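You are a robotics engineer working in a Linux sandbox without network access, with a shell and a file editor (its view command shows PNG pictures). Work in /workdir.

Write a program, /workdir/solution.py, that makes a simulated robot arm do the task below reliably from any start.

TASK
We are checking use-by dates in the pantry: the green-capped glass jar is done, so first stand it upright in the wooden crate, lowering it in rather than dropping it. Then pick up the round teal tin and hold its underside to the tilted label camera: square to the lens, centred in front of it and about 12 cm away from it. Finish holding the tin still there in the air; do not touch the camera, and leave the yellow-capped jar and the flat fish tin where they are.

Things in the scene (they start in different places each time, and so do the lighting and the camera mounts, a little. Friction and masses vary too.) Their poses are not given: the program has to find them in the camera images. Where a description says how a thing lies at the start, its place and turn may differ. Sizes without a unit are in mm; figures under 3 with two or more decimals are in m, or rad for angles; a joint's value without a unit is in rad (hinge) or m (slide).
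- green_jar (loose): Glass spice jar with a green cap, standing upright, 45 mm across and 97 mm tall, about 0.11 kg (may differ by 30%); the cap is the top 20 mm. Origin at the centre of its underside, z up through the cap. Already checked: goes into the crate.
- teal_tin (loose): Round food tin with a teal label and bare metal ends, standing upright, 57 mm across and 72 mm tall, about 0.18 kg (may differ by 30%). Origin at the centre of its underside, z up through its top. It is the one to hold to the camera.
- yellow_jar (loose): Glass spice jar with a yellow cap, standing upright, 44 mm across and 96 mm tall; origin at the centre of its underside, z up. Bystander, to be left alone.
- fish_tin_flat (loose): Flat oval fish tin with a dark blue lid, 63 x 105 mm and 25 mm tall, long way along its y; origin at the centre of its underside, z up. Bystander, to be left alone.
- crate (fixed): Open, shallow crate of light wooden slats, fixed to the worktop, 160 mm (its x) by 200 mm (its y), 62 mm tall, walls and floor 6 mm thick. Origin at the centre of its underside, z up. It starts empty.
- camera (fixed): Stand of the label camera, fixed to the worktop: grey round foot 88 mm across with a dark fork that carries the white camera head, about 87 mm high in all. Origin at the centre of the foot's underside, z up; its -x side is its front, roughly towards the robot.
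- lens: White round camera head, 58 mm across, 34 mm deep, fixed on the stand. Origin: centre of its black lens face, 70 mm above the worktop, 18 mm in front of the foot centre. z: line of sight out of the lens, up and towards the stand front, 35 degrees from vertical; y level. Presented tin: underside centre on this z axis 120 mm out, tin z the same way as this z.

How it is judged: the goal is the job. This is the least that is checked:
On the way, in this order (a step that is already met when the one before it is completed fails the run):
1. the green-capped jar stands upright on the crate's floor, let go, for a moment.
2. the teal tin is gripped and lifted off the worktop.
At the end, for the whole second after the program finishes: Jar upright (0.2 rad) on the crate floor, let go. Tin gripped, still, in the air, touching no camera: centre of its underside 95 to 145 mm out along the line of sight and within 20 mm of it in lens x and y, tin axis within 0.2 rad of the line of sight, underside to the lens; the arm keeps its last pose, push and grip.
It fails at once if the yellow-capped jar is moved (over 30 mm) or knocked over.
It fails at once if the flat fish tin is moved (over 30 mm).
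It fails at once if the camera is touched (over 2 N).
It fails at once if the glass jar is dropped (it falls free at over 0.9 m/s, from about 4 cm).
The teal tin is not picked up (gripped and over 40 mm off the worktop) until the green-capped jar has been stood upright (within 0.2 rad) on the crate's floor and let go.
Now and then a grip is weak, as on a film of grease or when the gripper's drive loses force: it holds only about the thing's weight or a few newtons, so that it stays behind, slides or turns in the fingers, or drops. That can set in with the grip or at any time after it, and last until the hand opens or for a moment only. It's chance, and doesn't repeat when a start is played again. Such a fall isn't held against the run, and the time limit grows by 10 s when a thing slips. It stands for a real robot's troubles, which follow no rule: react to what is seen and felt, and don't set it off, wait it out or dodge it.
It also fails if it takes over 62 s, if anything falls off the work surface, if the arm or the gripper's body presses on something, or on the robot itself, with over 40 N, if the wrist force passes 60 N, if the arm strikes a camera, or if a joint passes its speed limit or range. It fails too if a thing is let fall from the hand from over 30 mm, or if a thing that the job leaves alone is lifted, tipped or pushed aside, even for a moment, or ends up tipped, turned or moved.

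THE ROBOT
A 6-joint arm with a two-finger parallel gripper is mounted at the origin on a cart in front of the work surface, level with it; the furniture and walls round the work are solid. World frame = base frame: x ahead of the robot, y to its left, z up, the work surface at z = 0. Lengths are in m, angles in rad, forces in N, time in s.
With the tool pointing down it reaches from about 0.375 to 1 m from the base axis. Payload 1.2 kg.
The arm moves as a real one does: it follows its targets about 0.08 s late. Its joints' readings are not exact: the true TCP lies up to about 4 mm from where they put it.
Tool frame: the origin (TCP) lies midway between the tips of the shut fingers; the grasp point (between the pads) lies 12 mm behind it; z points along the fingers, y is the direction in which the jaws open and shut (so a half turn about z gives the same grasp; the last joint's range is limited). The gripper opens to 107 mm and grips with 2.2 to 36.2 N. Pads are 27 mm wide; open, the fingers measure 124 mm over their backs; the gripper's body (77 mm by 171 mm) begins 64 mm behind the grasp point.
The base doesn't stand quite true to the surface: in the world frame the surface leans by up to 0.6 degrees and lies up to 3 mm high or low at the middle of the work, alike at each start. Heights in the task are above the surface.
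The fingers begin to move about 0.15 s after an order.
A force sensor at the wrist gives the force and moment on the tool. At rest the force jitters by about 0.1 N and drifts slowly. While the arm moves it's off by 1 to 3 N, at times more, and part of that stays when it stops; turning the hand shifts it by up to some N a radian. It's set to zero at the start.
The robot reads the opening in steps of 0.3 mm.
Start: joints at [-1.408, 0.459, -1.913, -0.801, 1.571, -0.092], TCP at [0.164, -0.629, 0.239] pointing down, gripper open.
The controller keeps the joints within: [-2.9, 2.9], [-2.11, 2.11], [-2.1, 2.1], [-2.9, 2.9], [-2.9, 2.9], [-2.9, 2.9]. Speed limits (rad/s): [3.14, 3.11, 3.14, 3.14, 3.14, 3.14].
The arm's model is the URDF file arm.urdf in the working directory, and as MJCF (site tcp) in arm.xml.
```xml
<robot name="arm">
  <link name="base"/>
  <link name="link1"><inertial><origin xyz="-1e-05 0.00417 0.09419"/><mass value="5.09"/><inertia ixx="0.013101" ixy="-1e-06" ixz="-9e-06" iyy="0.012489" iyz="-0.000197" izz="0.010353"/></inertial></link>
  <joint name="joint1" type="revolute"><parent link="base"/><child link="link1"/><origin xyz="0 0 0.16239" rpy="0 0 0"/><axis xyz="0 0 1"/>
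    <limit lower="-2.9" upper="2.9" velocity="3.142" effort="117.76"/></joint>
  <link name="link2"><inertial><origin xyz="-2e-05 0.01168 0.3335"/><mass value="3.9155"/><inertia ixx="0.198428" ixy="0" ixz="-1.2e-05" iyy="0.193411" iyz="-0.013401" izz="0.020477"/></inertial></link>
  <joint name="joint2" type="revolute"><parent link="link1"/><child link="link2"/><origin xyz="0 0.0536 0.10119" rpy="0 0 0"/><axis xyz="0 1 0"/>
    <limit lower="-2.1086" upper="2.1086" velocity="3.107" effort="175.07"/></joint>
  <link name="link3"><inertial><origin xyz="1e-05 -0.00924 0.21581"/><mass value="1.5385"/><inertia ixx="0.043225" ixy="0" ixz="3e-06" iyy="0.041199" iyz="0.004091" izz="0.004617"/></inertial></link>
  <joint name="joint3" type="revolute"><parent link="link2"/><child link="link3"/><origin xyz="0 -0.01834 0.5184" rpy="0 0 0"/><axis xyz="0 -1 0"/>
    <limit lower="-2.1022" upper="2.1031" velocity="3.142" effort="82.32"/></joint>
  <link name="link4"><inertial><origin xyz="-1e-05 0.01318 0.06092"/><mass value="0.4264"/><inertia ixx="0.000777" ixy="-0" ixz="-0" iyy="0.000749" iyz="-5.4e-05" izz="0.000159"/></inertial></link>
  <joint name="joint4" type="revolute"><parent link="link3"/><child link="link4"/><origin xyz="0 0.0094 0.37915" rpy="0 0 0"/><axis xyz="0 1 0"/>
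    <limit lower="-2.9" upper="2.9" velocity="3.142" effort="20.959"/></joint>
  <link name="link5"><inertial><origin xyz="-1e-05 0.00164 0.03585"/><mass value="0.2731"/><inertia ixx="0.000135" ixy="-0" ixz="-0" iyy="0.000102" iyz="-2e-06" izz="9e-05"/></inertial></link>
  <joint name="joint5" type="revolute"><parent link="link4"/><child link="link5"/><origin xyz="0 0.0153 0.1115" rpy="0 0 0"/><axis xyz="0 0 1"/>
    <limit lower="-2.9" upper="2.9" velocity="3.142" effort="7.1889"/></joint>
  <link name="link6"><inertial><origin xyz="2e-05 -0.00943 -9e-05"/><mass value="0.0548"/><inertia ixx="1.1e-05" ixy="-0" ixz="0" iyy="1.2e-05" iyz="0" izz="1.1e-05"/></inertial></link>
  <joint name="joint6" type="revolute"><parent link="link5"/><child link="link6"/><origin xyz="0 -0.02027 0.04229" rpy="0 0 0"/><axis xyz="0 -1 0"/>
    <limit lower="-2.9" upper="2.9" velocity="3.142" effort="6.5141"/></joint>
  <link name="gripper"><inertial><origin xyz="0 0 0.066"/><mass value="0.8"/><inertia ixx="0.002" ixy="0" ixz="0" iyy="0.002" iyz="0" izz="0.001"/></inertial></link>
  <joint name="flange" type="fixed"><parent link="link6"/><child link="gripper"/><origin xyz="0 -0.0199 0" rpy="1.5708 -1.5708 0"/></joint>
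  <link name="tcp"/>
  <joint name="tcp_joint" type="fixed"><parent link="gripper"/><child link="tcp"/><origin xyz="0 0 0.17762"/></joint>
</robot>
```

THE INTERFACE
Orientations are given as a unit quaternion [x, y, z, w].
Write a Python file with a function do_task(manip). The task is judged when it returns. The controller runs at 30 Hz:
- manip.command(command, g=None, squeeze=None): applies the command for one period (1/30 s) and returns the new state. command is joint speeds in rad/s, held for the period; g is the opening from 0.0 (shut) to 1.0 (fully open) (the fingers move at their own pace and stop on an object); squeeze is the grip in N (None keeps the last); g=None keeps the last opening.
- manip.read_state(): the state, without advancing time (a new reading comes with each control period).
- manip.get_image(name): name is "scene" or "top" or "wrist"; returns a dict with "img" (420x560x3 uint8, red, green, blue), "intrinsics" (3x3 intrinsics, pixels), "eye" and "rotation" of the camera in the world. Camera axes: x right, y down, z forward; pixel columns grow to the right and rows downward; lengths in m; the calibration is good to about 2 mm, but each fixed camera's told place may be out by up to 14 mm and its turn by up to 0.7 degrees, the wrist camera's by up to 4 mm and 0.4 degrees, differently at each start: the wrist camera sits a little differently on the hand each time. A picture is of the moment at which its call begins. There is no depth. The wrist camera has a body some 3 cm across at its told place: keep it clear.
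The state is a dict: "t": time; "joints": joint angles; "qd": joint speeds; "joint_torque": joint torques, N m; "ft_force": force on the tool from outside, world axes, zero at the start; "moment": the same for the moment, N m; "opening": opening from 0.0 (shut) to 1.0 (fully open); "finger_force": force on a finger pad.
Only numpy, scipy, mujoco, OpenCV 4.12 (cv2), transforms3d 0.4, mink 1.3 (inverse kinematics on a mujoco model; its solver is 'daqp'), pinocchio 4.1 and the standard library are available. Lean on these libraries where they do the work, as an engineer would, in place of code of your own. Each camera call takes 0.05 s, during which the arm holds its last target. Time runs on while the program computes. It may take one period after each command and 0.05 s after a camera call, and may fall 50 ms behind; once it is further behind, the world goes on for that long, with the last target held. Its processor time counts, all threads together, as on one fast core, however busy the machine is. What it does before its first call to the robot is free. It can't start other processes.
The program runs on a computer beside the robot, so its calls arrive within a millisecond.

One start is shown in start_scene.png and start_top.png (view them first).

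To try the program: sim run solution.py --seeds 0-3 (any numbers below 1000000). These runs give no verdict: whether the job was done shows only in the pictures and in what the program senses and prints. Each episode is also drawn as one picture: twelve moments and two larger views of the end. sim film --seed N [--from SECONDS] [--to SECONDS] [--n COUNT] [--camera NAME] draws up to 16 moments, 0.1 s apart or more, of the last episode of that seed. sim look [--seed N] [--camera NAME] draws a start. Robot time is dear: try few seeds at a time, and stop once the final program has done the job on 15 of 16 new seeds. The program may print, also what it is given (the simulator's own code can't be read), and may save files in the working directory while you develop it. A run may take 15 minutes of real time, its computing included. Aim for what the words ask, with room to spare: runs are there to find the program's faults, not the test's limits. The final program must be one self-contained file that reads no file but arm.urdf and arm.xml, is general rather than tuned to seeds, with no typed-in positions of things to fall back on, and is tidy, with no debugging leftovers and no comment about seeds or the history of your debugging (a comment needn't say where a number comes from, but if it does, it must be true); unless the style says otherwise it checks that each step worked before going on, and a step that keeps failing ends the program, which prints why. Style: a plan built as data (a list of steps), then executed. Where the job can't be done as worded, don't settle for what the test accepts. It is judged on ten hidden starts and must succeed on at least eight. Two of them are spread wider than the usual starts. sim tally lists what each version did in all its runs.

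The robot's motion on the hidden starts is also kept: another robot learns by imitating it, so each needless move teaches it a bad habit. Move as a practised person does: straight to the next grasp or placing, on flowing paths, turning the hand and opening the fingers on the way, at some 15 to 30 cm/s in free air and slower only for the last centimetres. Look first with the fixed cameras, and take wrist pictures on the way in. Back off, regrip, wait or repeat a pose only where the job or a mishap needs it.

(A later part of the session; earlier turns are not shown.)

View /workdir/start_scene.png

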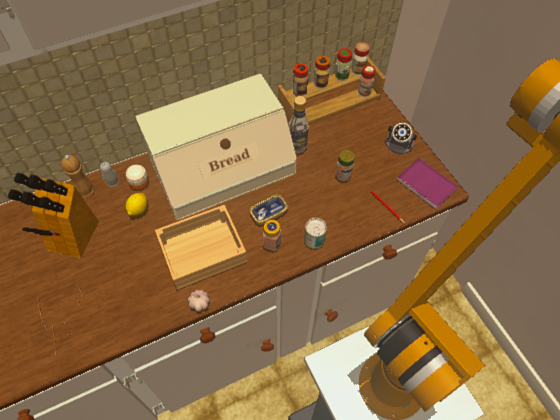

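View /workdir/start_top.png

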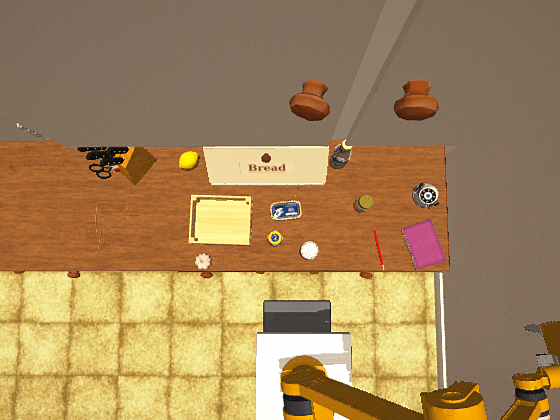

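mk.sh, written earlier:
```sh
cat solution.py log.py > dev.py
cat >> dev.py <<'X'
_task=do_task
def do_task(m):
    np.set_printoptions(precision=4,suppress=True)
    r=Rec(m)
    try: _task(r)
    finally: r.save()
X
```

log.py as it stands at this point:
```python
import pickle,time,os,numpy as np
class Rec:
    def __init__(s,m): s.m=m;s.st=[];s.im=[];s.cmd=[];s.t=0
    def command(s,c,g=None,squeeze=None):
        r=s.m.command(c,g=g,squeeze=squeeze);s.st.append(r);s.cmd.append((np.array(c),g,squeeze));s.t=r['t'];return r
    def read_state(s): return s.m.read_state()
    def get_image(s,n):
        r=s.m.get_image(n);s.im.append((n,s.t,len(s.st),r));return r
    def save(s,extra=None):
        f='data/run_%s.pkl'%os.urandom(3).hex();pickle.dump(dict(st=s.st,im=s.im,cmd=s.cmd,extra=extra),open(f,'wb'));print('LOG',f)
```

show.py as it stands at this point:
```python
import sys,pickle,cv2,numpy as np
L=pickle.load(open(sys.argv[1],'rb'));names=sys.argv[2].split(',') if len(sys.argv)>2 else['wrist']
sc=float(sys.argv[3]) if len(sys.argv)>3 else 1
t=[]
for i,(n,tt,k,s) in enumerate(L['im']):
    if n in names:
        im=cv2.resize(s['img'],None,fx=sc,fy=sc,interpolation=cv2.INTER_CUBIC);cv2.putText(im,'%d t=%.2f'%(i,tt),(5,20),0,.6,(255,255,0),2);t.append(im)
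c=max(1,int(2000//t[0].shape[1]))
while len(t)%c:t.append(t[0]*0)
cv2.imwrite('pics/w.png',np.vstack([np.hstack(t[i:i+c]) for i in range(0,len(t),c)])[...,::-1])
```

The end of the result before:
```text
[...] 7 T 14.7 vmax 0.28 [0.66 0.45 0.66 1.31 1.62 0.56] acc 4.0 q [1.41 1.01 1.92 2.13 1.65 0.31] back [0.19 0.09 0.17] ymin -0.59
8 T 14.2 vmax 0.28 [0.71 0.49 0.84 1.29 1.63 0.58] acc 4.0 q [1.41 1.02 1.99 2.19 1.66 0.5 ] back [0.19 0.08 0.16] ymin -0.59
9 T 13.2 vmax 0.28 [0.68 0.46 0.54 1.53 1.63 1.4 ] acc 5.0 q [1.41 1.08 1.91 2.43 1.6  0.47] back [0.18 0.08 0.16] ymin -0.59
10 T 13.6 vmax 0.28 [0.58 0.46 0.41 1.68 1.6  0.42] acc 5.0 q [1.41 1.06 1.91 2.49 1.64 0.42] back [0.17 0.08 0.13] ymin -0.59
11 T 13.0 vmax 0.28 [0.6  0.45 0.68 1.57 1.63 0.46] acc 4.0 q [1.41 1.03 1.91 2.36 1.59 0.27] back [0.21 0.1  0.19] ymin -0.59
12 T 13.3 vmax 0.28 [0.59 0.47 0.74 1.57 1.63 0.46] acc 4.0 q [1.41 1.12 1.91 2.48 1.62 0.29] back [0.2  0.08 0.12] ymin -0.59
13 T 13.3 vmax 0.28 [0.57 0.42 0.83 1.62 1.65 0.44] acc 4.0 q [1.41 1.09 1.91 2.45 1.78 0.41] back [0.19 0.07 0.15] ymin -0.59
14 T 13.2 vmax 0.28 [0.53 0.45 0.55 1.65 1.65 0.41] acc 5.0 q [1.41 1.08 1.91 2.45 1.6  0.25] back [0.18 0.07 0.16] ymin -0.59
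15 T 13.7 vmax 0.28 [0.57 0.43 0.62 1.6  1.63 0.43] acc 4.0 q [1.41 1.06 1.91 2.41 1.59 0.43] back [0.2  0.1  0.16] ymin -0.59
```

```bash
cd /workdir; sh mk.sh; sim run dev.py --seeds 0-3
```

```text
seed 0: ran (15.85 s, 0.28 s of it while the program computed)
  peaks (forces smoothed over 0.04 s; joint_speed as a share of its limit): {'wrist_N': 8.44, 'joint_speed': 0.53}
  printed:
    survey 0.0
    grasp jar 6.5167
    stand jar in crate 9.3667
    grasp tin 11.6667
    lens 0.9125251770019531 [ 0.0107 -0.0021] [-51.5513 -50.0513]
    lens 0.8903062343597412 [-0.001   0.0012] [-50.0513 -50.0513]
    lens 0.8628975749015808 [-0.001   0.0011] [-50.0513 -50.0513]
    lens 0.6533212661743164 [-0.001   0.0009] [-50.0513 -48.5513]
    show tin to lens 14.5
    LOG data/run_510daf.pkl
seed 1: ran (15.68 s, 0.18 s of it while the program computed)
  peaks (forces smoothed over 0.04 s; joint_speed as a share of its limit): {'wrist_N': 10.15, 'joint_speed': 0.53}
  printed:
    survey 0.0
    grasp jar 6.3167
    stand jar in crate 9.1667
    grasp tin 12.4667
    lens 0.1095215454697609 [-0.0402  0.0129] [-38.916 -31.416]
    lens 0.19711557030677795 [ 0.0051 -0.0036] [-38.916 -50.916]
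    lens 0.6415236592292786 [ 0.0044 -0.0043] [-38.916 -35.916]
    lens 0.6875773668289185 [ 0.0035 -0.0048] [-38.916 -37.416]
    show tin to lens 14.3333
    LOG data/run_0fbd07.pkl
seed 2: ran (16.29 s, 0.33 s of it while the program computed)
  peaks (forces smoothed over 0.04 s; joint_speed as a share of its limit): {'wrist_N': 9.13, 'joint_speed': 0.52}
  printed:
    survey 0.0
    grasp jar 6.225
    stand jar in crate 9.375
    grasp tin 12.275
    lens 0.7977044582366943 [ 0.009  -0.0074] [-29.4545 -29.4545]
    lens 0.8893410563468933 [0. 0.] [-29.4545 -30.9545]
    lens 0.8985782861709595 [0. 0.] [-30.9545 -29.4545]
    lens 0.7113069295883179 [0.0002 0.0033] [-29.4545 -30.9545]
    show tin to lens 14.9417
    LOG data/run_63e38b.pkl
seed 3: ran (16.05 s, 0.35 s of it while the program computed)
  peaks (forces smoothed over 0.04 s; joint_speed as a share of its limit): {'wrist_N': 10.85, 'joint_speed': 0.52}
  printed:
    survey 0.0
    grasp jar 6.0167
    stand jar in crate 9.0667
    grasp tin 12.6667
    lens 0.04904983937740326 [ 0.0331 -0.0157] [-44.5394 -35.5394]
    lens 0.40979182720184326 [ 0.0076 -0.0017] [-44.5394 -41.5394]
    lens 0.12169012427330017 [0.0154 0.0157] [-44.5394 -34.0394]
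    lens 0.6132280230522156 [ 0.0036 -0.0004] [-44.5394 -43.0394]
    show tin to lens 14.7
    LOG data/run_a23845.pkl
seed 0 drawn, picture: /workdir/pics/film_25_0.png
seed 1 drawn, picture: /workdir/pics/film_25_1.png
seed 2 drawn, picture: /workdir/pics/film_25_2.png
seed 3 drawn, picture: /workdir/pics/film_25_3.png
4 run
```

```bash
cd /workdir; cat > sheet.py <<'E'
import sys,pickle,cv2,numpy as np
t=[]
for f in sys.argv[1:]:
  L=pickle.load(open('data/run_%s.pkl'%f,'rb'))
  for i,(n,tt,k,s) in enumerate(L['im']):
    if n=='wrist':
        im=cv2.resize(s['img'],None,fx=.59,fy=.59,interpolation=cv2.INTER_AREA);cv2.putText(im,'%s %d t=%.2f'%(f[:3],i,tt),(5,15),0,.5,(255,255,0),1);t.append(im)
  while len(t)%6:t.append(t[0]*0)
cv2.imwrite('pics/w.png',np.vstack([np.hstack(t[i:i+6]) for i in range(0,len(t),6)])[...,::-1])
E
python3 sheet.py 510daf 0fbd07 63e38b a23845
cat > tr.py <<'E'
import sys,pickle,numpy as np,solution as S
np.set_printoptions(precision=3,suppress=True,linewidth=200)
L=pickle.load(open('data/run_%s.pkl'%sys.argv[1],'rb'));K=S.Kinematics();pp=None
a,b,n=map(float,sys.argv[2:5])
for i,(s,c) in enumerate(zip(L['st'],L['cmd'])):
    p=K.tool(s['joints']).p
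    if a<=s['t']<=b and i%n==0: print('%.2f'%s['t'],p,'v %.2f'%(np.linalg.norm(p-pp)/(s['t']-tp)),s['ft_force'].round(1),s['moment'].round(2),'gap %.1f ff %.1f'%(s['opening']*107,s['finger_force']),c[1] and round(c[1],2))
    pp=p;tp=s['t']
E
python3 tr.py 510daf 4.5 15 2
```

View /workdir/pics/w.png

View /workdir/pics/film_25_0.png

```text
4.55 [ 0.605 -0.055  0.195] v 0.28 [ 4.4 -5.5  0.1] [-0.21  0.02  0.01] gap 107.1 ff 0.0 None
4.62 [ 0.603 -0.037  0.196] v 0.28 [ 3.5 -7.3  0.8] [-0.22  0.03  0.01] gap 107.1 ff 0.0 None
4.68 [ 0.601 -0.019  0.196] v 0.28 [ 2.8 -8.9  1.4] [-0.24  0.01  0.  ] gap 107.1 ff 0.0 0.68
4.75 [0.599 0.    0.196] v 0.29 [ 2.7 -7.8  1.6] [-0.22  0.01  0.  ] gap 107.1 ff 0.0 0.68
4.82 [0.596 0.019 0.197] v 0.29 [ 3.4 -6.7  0.1] [-0.2   0.01  0.01] gap 102.3 ff 0.0 0.68
4.88 [0.594 0.038 0.197] v 0.28 [ 3.9 -7.4  1.4] [-0.21  0.01  0.02] gap 90.7 ff 0.0 0.68
4.95 [0.592 0.057 0.197] v 0.28 [ 3.9 -6.   0.8] [-0.21  0.01  0.02] gap 78.6 ff 0.0 0.68
5.02 [0.59  0.075 0.197] v 0.28 [ 4.4 -7.   0.4] [-0.2   0.01 -0.  ] gap 74.3 ff 0.0 0.68
5.08 [0.587 0.094 0.197] v 0.28 [ 3.5 -6.1 -0.4] [-0.2   0.01  0.01] gap 73.2 ff 0.0 0.68
5.20 [0.584 0.116 0.193] v 0.12 [ 3.6 -7.9  0.7] [-0.3  -0.01 -0.01] gap 72.9 ff 0.0 0.68
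5.27 [0.584 0.128 0.188] v 0.23 [ 4.4 -7.6  1.7] [-0.24 -0.02  0.  ] gap 72.9 ff 0.0 0.68
5.33 [0.583 0.143 0.177] v 0.29 [ 3.9 -5.1  1.2] [-0.14 -0.01  0.01] gap 72.9 ff 0.0 0.68
5.40 [0.582 0.155 0.161] v 0.30 [ 2.6 -3.4 -0.2] [-0.13  0.    0.02] gap 72.9 ff 0.0 0.68
5.52 [0.58  0.163 0.137] v 0.14 [ 2.4 -5.9  2.5] [-0.19  0.02  0.01] gap 72.9 ff 0.0 0.68
5.58 [0.582 0.164 0.125] v 0.20 [ 3.3 -5.   2.2] [-0.19 -0.02  0.  ] gap 72.9 ff 0.0 0.68
5.65 [0.582 0.165 0.11 ] v 0.23 [ 3.  -4.9  1.4] [-0.19 -0.    0.  ] gap 72.9 ff 0.0 0.68
5.72 [0.582 0.164 0.095] v 0.21 [ 4.  -6.4  1. ] [-0.21  0.    0.  ] gap 72.9 ff 0.0 0.68
5.78 [0.582 0.164 0.083] v 0.17 [ 3.9 -6.4  1. ] [-0.2  0.  -0. ] gap 72.9 ff 0.0 0.68
5.85 [0.582 0.164 0.073] v 0.14 [ 3.9 -5.6  0.3] [-0.19  0.    0.  ] gap 72.9 ff 0.0 0.68
5.92 [0.582 0.164 0.065] v 0.11 [ 4.2 -5.5  1.1] [-0.21 -0.    0.  ] gap 72.9 ff 0.0 0.68
5.98 [0.582 0.164 0.059] v 0.09 [ 4.1 -5.   1. ] [-0.19 -0.   -0.01] gap 72.9 ff 0.0 0.68
6.05 [0.582 0.164 0.054] v 0.07 [ 3.6 -5.2  0.6] [-0.19  0.    0.  ] gap 72.9 ff 0.0 0.68
6.12 [0.582 0.164 0.05 ] v 0.04 [ 3.5 -5.   0.3] [-0.2   0.    0.01] gap 72.9 ff 0.0 0.68
6.18 [0.582 0.164 0.049] v 0.02 [ 3.5 -5.2  0.8] [-0.19 -0.   -0.  ] gap 72.9 ff 0.0 0.68
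6.25 [0.582 0.165 0.049] v 0.00 [ 3.6 -5.1  0.9] [-0.2  -0.01  0.  ] gap 72.9 ff 0.0 0.0
6.32 [0.582 0.165 0.049] v 0.00 [ 3.7 -5.3  0.7] [-0.2  -0.01 -0.01] gap 72.9 ff 0.0 0.0
6.38 [0.582 0.165 0.049] v 0.00 [ 3.7 -5.1  0.6] [-0.19 -0.01 -0.  ] gap 68.4 ff 0.0 0.0
6.45 [0.582 0.165 0.049] v 0.00 [ 3.6 -5.1  0.7] [-0.2  -0.01 -0.  ] gap 56.8 ff 0.0 0.0
6.52 [0.582 0.165 0.049] v 0.00 [ 2.7 -2.8  0.4] [0.15 0.07 0.07] gap 44.4 ff 20.4 0.0
6.63 [0.582 0.165 0.049] v 0.00 [ 3.8 -5.2  1. ] [-0.23 -0.04 -0.  ] gap 44.4 ff 20.0 0.0
6.70 [0.582 0.165 0.049] v 0.00 [ 3.9 -5.2 -0.9] [-0.22  0.04  0.01] gap 44.4 ff 20.0 0.0
6.77 [0.582 0.165 0.05 ] v 0.03 [ 3.8 -5.4 -1.5] [-0.21  0.02  0.  ] gap 44.4 ff 20.0 0.0
6.83 [0.581 0.165 0.054] v 0.07 [ 3.7 -5.5 -1.2] [-0.2   0.05 -0.  ] gap 44.4 ff 20.0 0.0
6.90 [0.581 0.165 0.062] v 0.13 [ 3.  -5.3 -0.3] [-0.22  0.06 -0.  ] gap 44.4 ff 20.0 0.0
6.97 [0.581 0.165 0.073] v 0.19 [ 3.6 -5.6 -1.3] [-0.23  0.04 -0.  ] gap 44.4 ff 20.0 0.0
7.03 [0.581 0.166 0.088] v 0.23 [ 4.5 -7.  -0.8] [-0.28  0.02 -0.01] gap 44.4 ff 20.0 0.0
7.10 [0.581 0.171 0.104] v 0.27 [ 4.3 -6.1  0.3] [-0.34  0.02 -0.02] gap 44.4 ff 20.0 0.0
7.17 [0.579 0.181 0.12 ] v 0.29 [ 4.  -5.   2.2] [-0.31 -0.   -0.02] gap 44.4 ff 20.0 0.0
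7.23 [0.576 0.197 0.13 ] v 0.29 [ 3.7 -4.1  0.2] [-0.25 -0.02 -0.  ] gap 44.4 ff 20.0 0.0
7.30 [0.572 0.216 0.136] v 0.29 [ 3.6 -5.1 -0.4] [-0.21  0.02 -0.01] gap 44.4 ff 20.0 0.0
7.42 [0.567 0.239 0.137] v 0.12 [ 3.  -5.9 -0.5] [-0.36  0.02 -0.03] gap 44.4 ff 20.0 0.0
7.48 [0.564 0.252 0.137] v 0.23 [ 3.9 -5.1 -0.8] [-0.3   0.02 -0.03] gap 44.4 ff 20.0 0.0
7.55 [0.56  0.27  0.137] v 0.28 [ 4.8 -4.4 -1. ] [-0.23  0.01 -0.01] gap 44.4 ff 20.0 0.0
7.62 [0.556 0.288 0.136] v 0.29 [ 3.4 -4.4 -1.2] [-0.2   0.02 -0.  ] gap 44.4 ff 20.0 0.0
7.68 [0.552 0.307 0.135] v 0.28 [ 2.2 -4.1  0.1] [-0.19  0.02  0.01] gap 44.4 ff 20.0 0.0
7.75 [0.548 0.323 0.132] v 0.25 [ 2.5 -3.3  0.4] [-0.15  0.02  0.01] gap 44.4 ff 20.0 0.0
7.82 [0.545 0.337 0.126] v 0.22 [ 4.  -2.3 -0.7] [-0.14  0.01 -0.  ] gap 44.4 ff 20.0 0.0
7.88 [0.543 0.347 0.118] v 0.19 [ 3.7 -2.8  0.6] [-0.15  0.04  0.  ] gap 44.4 ff 20.0 0.0
7.95 [0.541 0.354 0.109] v 0.16 [ 3.3 -3.1 -0.3] [-0.16  0.02 -0.  ] gap 44.4 ff 20.0 0.0
8.07 [0.54  0.358 0.098] v 0.06 [ 3.2 -3.7 -0.5] [-0.24  0.04 -0.02] gap 44.4 ff 20.0 0.0
8.13 [0.54  0.36  0.094] v 0.08 [ 3.6 -4.3 -0.5] [-0.22 -0.01 -0.  ] gap 44.4 ff 20.0 0.0
8.20 [0.54  0.361 0.088] v 0.09 [ 3.2 -3.6 -0.4] [-0.2   0.01 -0.01] gap 44.4 ff 20.0 0.0
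8.27 [0.54  0.362 0.083] v 0.09 [ 3.9 -3.8 -0.9] [-0.2   0.02 -0.01] gap 44.4 ff 20.0 0.0
8.33 [0.54  0.363 0.078] v 0.07 [ 3.9 -5.  -0.4] [-0.2   0.01  0.01] gap 44.4 ff 20.0 0.0
8.40 [0.54  0.363 0.074] v 0.06 [ 3.7 -4.3 -0.3] [-0.2   0.03  0.  ] gap 44.4 ff 20.0 0.0
8.47 [0.54  0.364 0.071] v 0.05 [ 3.2 -4.1 -0.7] [-0.21  0.02  0.  ] gap 44.4 ff 20.0 0.0
8.53 [0.54  0.364 0.068] v 0.04 [ 3.7 -3.6 -0.9] [-0.2   0.01 -0.01] gap 44.4 ff 20.0 0.0
8.60 [0.54  0.364 0.066] v 0.03 [ 3.8 -4.2 -0.8] [-0.21  0.01 -0.03] gap 44.4 ff 20.0 0.0
8.67 [0.54  0.364 0.064] v 0.03 [ 3.7 -4.5 -1. ] [-0.21  0.02 -0.01] gap 44.4 ff 20.0 0.0
8.73 [0.54  0.364 0.062] v 0.03 [ 4.1 -3.9 -0.3] [-0.22  0.02 -0.01] gap 44.4 ff 20.0 0.0
8.80 [0.54  0.364 0.06 ] v 0.02 [ 3.9 -3.9 -0.7] [-0.21  0.02 -0.02] gap 44.4 ff 20.0 0.0
8.87 [0.54  0.364 0.058] v 0.03 [ 3.4 -3.9 -1. ] [-0.21  0.01 -0.  ] gap 44.4 ff 20.0 0.0
8.93 [0.539 0.364 0.057] v 0.03 [ 3.  -4.  -0.5] [-0.2   0.02 -0.01] gap 44.4 ff 20.0 0.0
9.00 [0.539 0.364 0.055] v 0.03 [ 4.1 -4.   2.7] [-0.14 -0.15 -0.01] gap 44.4 ff 20.0 0.0
9.07 [0.539 0.364 0.055] v 0.00 [ 3.2 -4.8  5.6] [-0.2  -0.05 -0.02] gap 44.4 ff 20.0 0.68
9.13 [0.54  0.364 0.055] v 0.00 [ 3.4 -4.4  2.1] [-0.21 -0.01 -0.01] gap 44.4 ff 20.0 0.68
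9.20 [0.54  0.364 0.055] v 0.00 [ 3.6 -4.4  1.3] [-0.23 -0.03 -0.01] gap 45.2 ff 0.3 0.68
9.27 [0.54  0.364 0.055] v 0.00 [ 3.8 -4.   0.8] [-0.19 -0.02 -0.01] gap 54.3 ff 0.0 0.68
9.33 [0.54  0.364 0.055] v 0.00 [ 3.6 -4.   0.8] [-0.2  -0.01  0.  ] gap 66.4 ff 0.0 0.68
9.40 [0.54  0.364 0.055] v 0.00 [ 3.8 -4.1  0.8] [-0.19 -0.01 -0.01] gap 71.5 ff 0.0 0.68
9.47 [0.54  0.364 0.055] v 0.00 [ 3.6 -4.2  0.8] [-0.19 -0.01 -0.01] gap 72.6 ff 0.0 0.68
9.53 [0.54  0.364 0.056] v 0.02 [ 4.  -4.1  0. ] [-0.19 -0.01 -0.01] gap 72.9 ff 0.0 0.68
9.60 [0.539 0.364 0.059] v 0.05 [ 4.5 -4.4  1. ] [-0.2  -0.01 -0.  ] gap 72.9 ff 0.0 0.68
9.67 [0.539 0.364 0.065] v 0.10 [ 3.8 -4.6  0.5] [-0.21 -0.   -0.01] gap 72.9 ff 0.0 0.68
9.73 [0.539 0.364 0.074] v 0.16 [ 3.8 -4.1 -0.2] [-0.18 -0.01 -0.01] gap 72.9 ff 0.0 0.68
9.80 [0.539 0.363 0.087] v 0.20 [ 3.8 -3.3  0.4] [-0.16 -0.04 -0.01] gap 72.9 ff 0.0 0.68
9.87 [0.538 0.361 0.102] v 0.24 [ 3.7 -3.2  0.3] [-0.1  -0.06  0.  ] gap 72.9 ff 0.0 0.79
9.93 [0.534 0.354 0.118] v 0.27 [ 3.2 -2.1  0.2] [-0.1  -0.06  0.01] gap 72.9 ff 0.0 0.79
10.00 [0.528 0.342 0.131] v 0.29 [ 4.  -2.   0.7] [-0.14 -0.05 -0.01] gap 77.4 ff 0.0 0.79
10.07 [0.52  0.326 0.14 ] v 0.29 [ 3.9 -2.8  0.5] [-0.16 -0.05 -0.  ] gap 83.1 ff 0.0 0.79
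10.13 [0.512 0.31  0.144] v 0.29 [ 4.4 -3.5 -0.8] [-0.17 -0.06  0.01] gap 84.5 ff 0.0 0.79
10.20 [0.503 0.294 0.146] v 0.28 [ 3.4 -3.1  0.1] [-0.17 -0.07  0.01] gap 84.8 ff 0.0 0.79
10.27 [0.493 0.278 0.145] v 0.28 [ 2.5 -4.3 -0.3] [-0.16 -0.07  0.01] gap 85.1 ff 0.0 0.79
10.38 [0.481 0.259 0.145] v 0.11 [ 4.8 -3.   0.6] [-0.06 -0.17  0.02] gap 85.1 ff 0.0 0.79
10.45 [0.472 0.247 0.143] v 0.26 [ 3.8 -2.8 -0.3] [-0.1  -0.13  0.02] gap 85.1 ff 0.0 0.79
10.52 [0.461 0.232 0.139] v 0.29 [ 3.9 -5.1  1. ] [-0.16 -0.09  0.02] gap 85.1 ff 0.0 0.79
10.63 [0.445 0.211 0.129] v 0.22 [ 3.8 -6.6  0.1] [-0.24 -0.05  0.03] gap 85.1 ff 0.0 0.79
10.70 [0.441 0.206 0.122] v 0.17 [ 5.4 -4.8  2.6] [-0.11 -0.15  0.05] gap 85.1 ff 0.0 0.79
10.77 [0.436 0.199 0.109] v 0.25 [ 2.2 -5.8  1.1] [-0.18 -0.09  0.01] gap 85.1 ff 0.0 0.79
10.83 [0.432 0.195 0.094] v 0.23 [ 2.8 -5.7 -0.8] [-0.18 -0.08  0.04] gap 85.1 ff 0.0 0.79
10.90 [0.431 0.194 0.08 ] v 0.20 [ 4.3 -5.4 -0.4] [-0.17 -0.1   0.03] gap 85.1 ff 0.0 0.79
10.97 [0.43  0.194 0.069] v 0.17 [ 3.9 -4.2 -0.5] [-0.14 -0.11  0.03] gap 85.1 ff 0.0 0.79
11.03 [0.43  0.194 0.059] v 0.14 [ 4.  -5.2  0.2] [-0.15 -0.11  0.03] gap 85.1 ff 0.0 0.79
11.10 [0.43  0.194 0.05 ] v 0.12 [ 3.8 -5.4 -0.5] [-0.16 -0.11  0.03] gap 85.1 ff 0.0 0.79
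11.17 [0.43  0.194 0.043] v 0.10 [ 2.7 -4.  -0.5] [-0.14 -0.12  0.04] gap 85.1 ff 0.0 0.79
11.23 [0.43  0.194 0.038] v 0.07 [ 3.5 -3.8 -0.3] [-0.15 -0.1   0.02] gap 85.1 ff 0.0 0.79
11.30 [0.429 0.193 0.035] v 0.04 [ 3.4 -4.9 -0.1] [-0.14 -0.1   0.02] gap 85.1 ff 0.0 0.79
11.37 [0.429 0.193 0.034] v 0.01 [ 3.4 -4.5 -0.2] [-0.14 -0.1   0.01] gap 85.1 ff 0.0 0.0
11.43 [0.429 0.193 0.034] v 0.00 [ 3.7 -4.2  0. ] [-0.14 -0.11  0.02] gap 85.1 ff 0.0 0.0
11.50 [0.429 0.193 0.034] v 0.00 [ 3.6 -4.4 -0.2] [-0.16 -0.12  0.04] gap 84.2 ff 0.0 0.0
11.57 [0.429 0.193 0.034] v 0.00 [ 3.6 -4.4  0.1] [-0.14 -0.11  0.03] gap 74.9 ff 0.0 0.0
11.63 [0.429 0.193 0.034] v 0.00 [ 3.5 -4.6  0.2] [-0.15 -0.1   0.04] gap 62.2 ff 0.0 0.0
11.75 [0.429 0.193 0.034] v 0.00 [ 3.8 -4.7  0. ] [-0.16 -0.14  0.03] gap 57.1 ff 30.0 0.0
11.82 [0.429 0.193 0.034] v 0.00 [ 3.7 -4.6 -2.6] [-0.14 -0.12  0.02] gap 57.1 ff 30.0 0.0
11.88 [0.43  0.193 0.035] v 0.01 [ 3.5 -4.7 -3.2] [-0.14 -0.12  0.03] gap 57.1 ff 30.0 0.0
11.95 [0.429 0.193 0.038] v 0.05 [ 4.6 -4.9 -3.5] [-0.14 -0.12  0.02] gap 57.1 ff 30.0 0.0
12.02 [0.429 0.193 0.044] v 0.10 [ 3.6 -5.  -4. ] [-0.13 -0.11  0.03] gap 57.1 ff 30.0 0.0
12.08 [0.429 0.193 0.053] v 0.16 [ 4.  -4.2 -3.6] [-0.11 -0.09  0.03] gap 57.1 ff 30.0 0.0
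12.15 [0.429 0.192 0.066] v 0.21 [ 4.1 -4.3 -3.2] [-0.09 -0.06  0.03] gap 57.1 ff 30.0 0.0
12.22 [0.433 0.189 0.081] v 0.25 [ 2.9 -4.2 -1.7] [-0.02 -0.02  0.03] gap 57.1 ff 30.0 0.0
12.28 [0.44  0.182 0.096] v 0.28 [ 3.1 -3.  -2.2] [-0.04 -0.03  0.03] gap 57.1 ff 30.0 0.0
12.35 [0.451 0.171 0.108] v 0.29 [ 4.4 -3.2 -2. ] [-0.06 -0.08  0.03] gap 57.1 ff 30.0 0.0
12.42 [0.462 0.158 0.117] v 0.28 [ 2.4 -2.6 -1.4] [-0.08 -0.08  0.03] gap 57.1 ff 30.0 0.0
12.48 [0.473 0.144 0.122] v 0.28 [ 2.8 -3.2 -1.2] [-0.07 -0.08  0.04] gap 57.1 ff 30.0 0.0
12.55 [0.483 0.129 0.127] v 0.28 [ 3.4 -3.5 -0.8] [-0.07 -0.05  0.02] gap 57.1 ff 30.0 0.0
12.62 [0.493 0.114 0.131] v 0.28 [ 3.2 -4.1 -0.8] [-0.04 -0.02  0.02] gap 57.1 ff 30.0 0.0
12.68 [0.502 0.098 0.135] v 0.28 [ 3.2 -5.6 -2. ] [-0.02  0.02  0.03] gap 57.1 ff 30.0 0.0
12.75 [0.511 0.082 0.139] v 0.28 [ 2.3 -5.6 -0.6] [0.01 0.04 0.03] gap 57.1 ff 30.0 0.0
12.82 [0.519 0.066 0.143] v 0.28 [ 2.9 -5.6 -1.9] [0.05 0.07 0.03] gap 57.1 ff 30.0 0.0
12.88 [0.527 0.05  0.147] v 0.28 [ 2.7 -4.7 -0.9] [0.07 0.1  0.04] gap 57.1 ff 30.0 0.0
12.95 [0.534 0.033 0.152] v 0.28 [ 3.5 -6.1 -0.1] [0.1  0.11 0.02] gap 57.1 ff 30.0 0.0
13.02 [0.54  0.016 0.156] v 0.28 [ 4.3 -6.9 -1.4] [0.12 0.15 0.02] gap 57.1 ff 30.0 0.0
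13.08 [ 0.546 -0.001  0.16 ] v 0.28 [ 5.  -5.3 -0.4] [0.15 0.17 0.03] gap 57.1 ff 30.0 0.0
13.20 [ 0.554 -0.027  0.166] v 0.22 [ 3.1 -6.6  0.6] [ 0.04  0.19 -0.03] gap 57.1 ff 30.0 0.0
13.27 [ 0.557 -0.037  0.168] v 0.19 [ 2.3 -2.8 -0.9] [0.36 0.25 0.07] gap 57.1 ff 30.0 0.0
13.33 [ 0.562 -0.053  0.171] v 0.27 [ 3.6 -5.1 -0.7] [0.28 0.28 0.03] gap 57.1 ff 30.0 0.0
13.45 [ 0.567 -0.076  0.176] v 0.13 [ 2.3 -2.8  1. ] [0.42 0.32 0.07] gap 57.1 ff 30.0 0.0
13.52 [ 0.572 -0.09   0.178] v 0.24 [ 2.4 -3.3 -0.5] [0.34 0.28 0.05] gap 57.1 ff 30.0 0.0
13.58 [ 0.575 -0.107  0.181] v 0.27 [ 3.2 -5.9 -0.3] [0.23 0.26 0.02] gap 57.1 ff 30.0 0.0
13.70 [ 0.578 -0.127  0.186] v 0.09 [ 3.  -4.6 -0.2] [0.39 0.32 0.05] gap 57.1 ff 30.0 0.0
13.77 [ 0.58  -0.136  0.187] v 0.16 [ 2.8 -5.4  1.1] [0.33 0.29 0.05] gap 57.1 ff 30.0 0.0
13.83 [ 0.58  -0.146  0.189] v 0.16 [ 2.3 -6.6 -0. ] [0.26 0.3  0.01] gap 57.1 ff 30.0 0.0
13.90 [ 0.58  -0.156  0.192] v 0.14 [ 2.4 -6.6  0.4] [0.27 0.32 0.01] gap 57.1 ff 30.0 0.0
13.97 [ 0.58  -0.164  0.193] v 0.12 [ 2.3 -6.   1.1] [ 0.28  0.31 -0.01] gap 57.1 ff 30.0 0.0
14.03 [ 0.58  -0.17   0.195] v 0.09 [ 2.6 -5.7  0.4] [ 0.27  0.31 -0.  ] gap 57.1 ff 30.0 0.0
14.10 [ 0.58  -0.175  0.196] v 0.07 [ 2.7 -5.7  1. ] [ 0.26  0.3  -0.  ] gap 57.1 ff 30.0 0.0
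14.17 [ 0.58  -0.178  0.196] v 0.04 [ 3.  -5.7  0.5] [ 0.26  0.31 -0.01] gap 57.1 ff 30.0 0.0
14.23 [ 0.58  -0.179  0.196] v 0.01 [ 3.  -5.9  0.2] [0.29 0.31 0.  ] gap 57.1 ff 30.0 0.0
14.30 [ 0.58  -0.179  0.196] v 0.00 [ 3.1 -5.5  0.1] [0.3  0.31 0.01] gap 57.1 ff 30.0 0.0
14.37 [ 0.58  -0.179  0.196] v 0.00 [ 2.9 -5.6  0.2] [0.3  0.3  0.01] gap 57.1 ff 30.0 0.0
14.43 [ 0.58  -0.179  0.196] v 0.00 [ 3.1 -5.9 -0.3] [0.29 0.31 0.01] gap 57.1 ff 30.0 0.0
14.50 [ 0.58  -0.179  0.196] v 0.00 [ 3.  -5.4  0.1] [0.31 0.31 0.01] gap 57.1 ff 30.0 0.0
```

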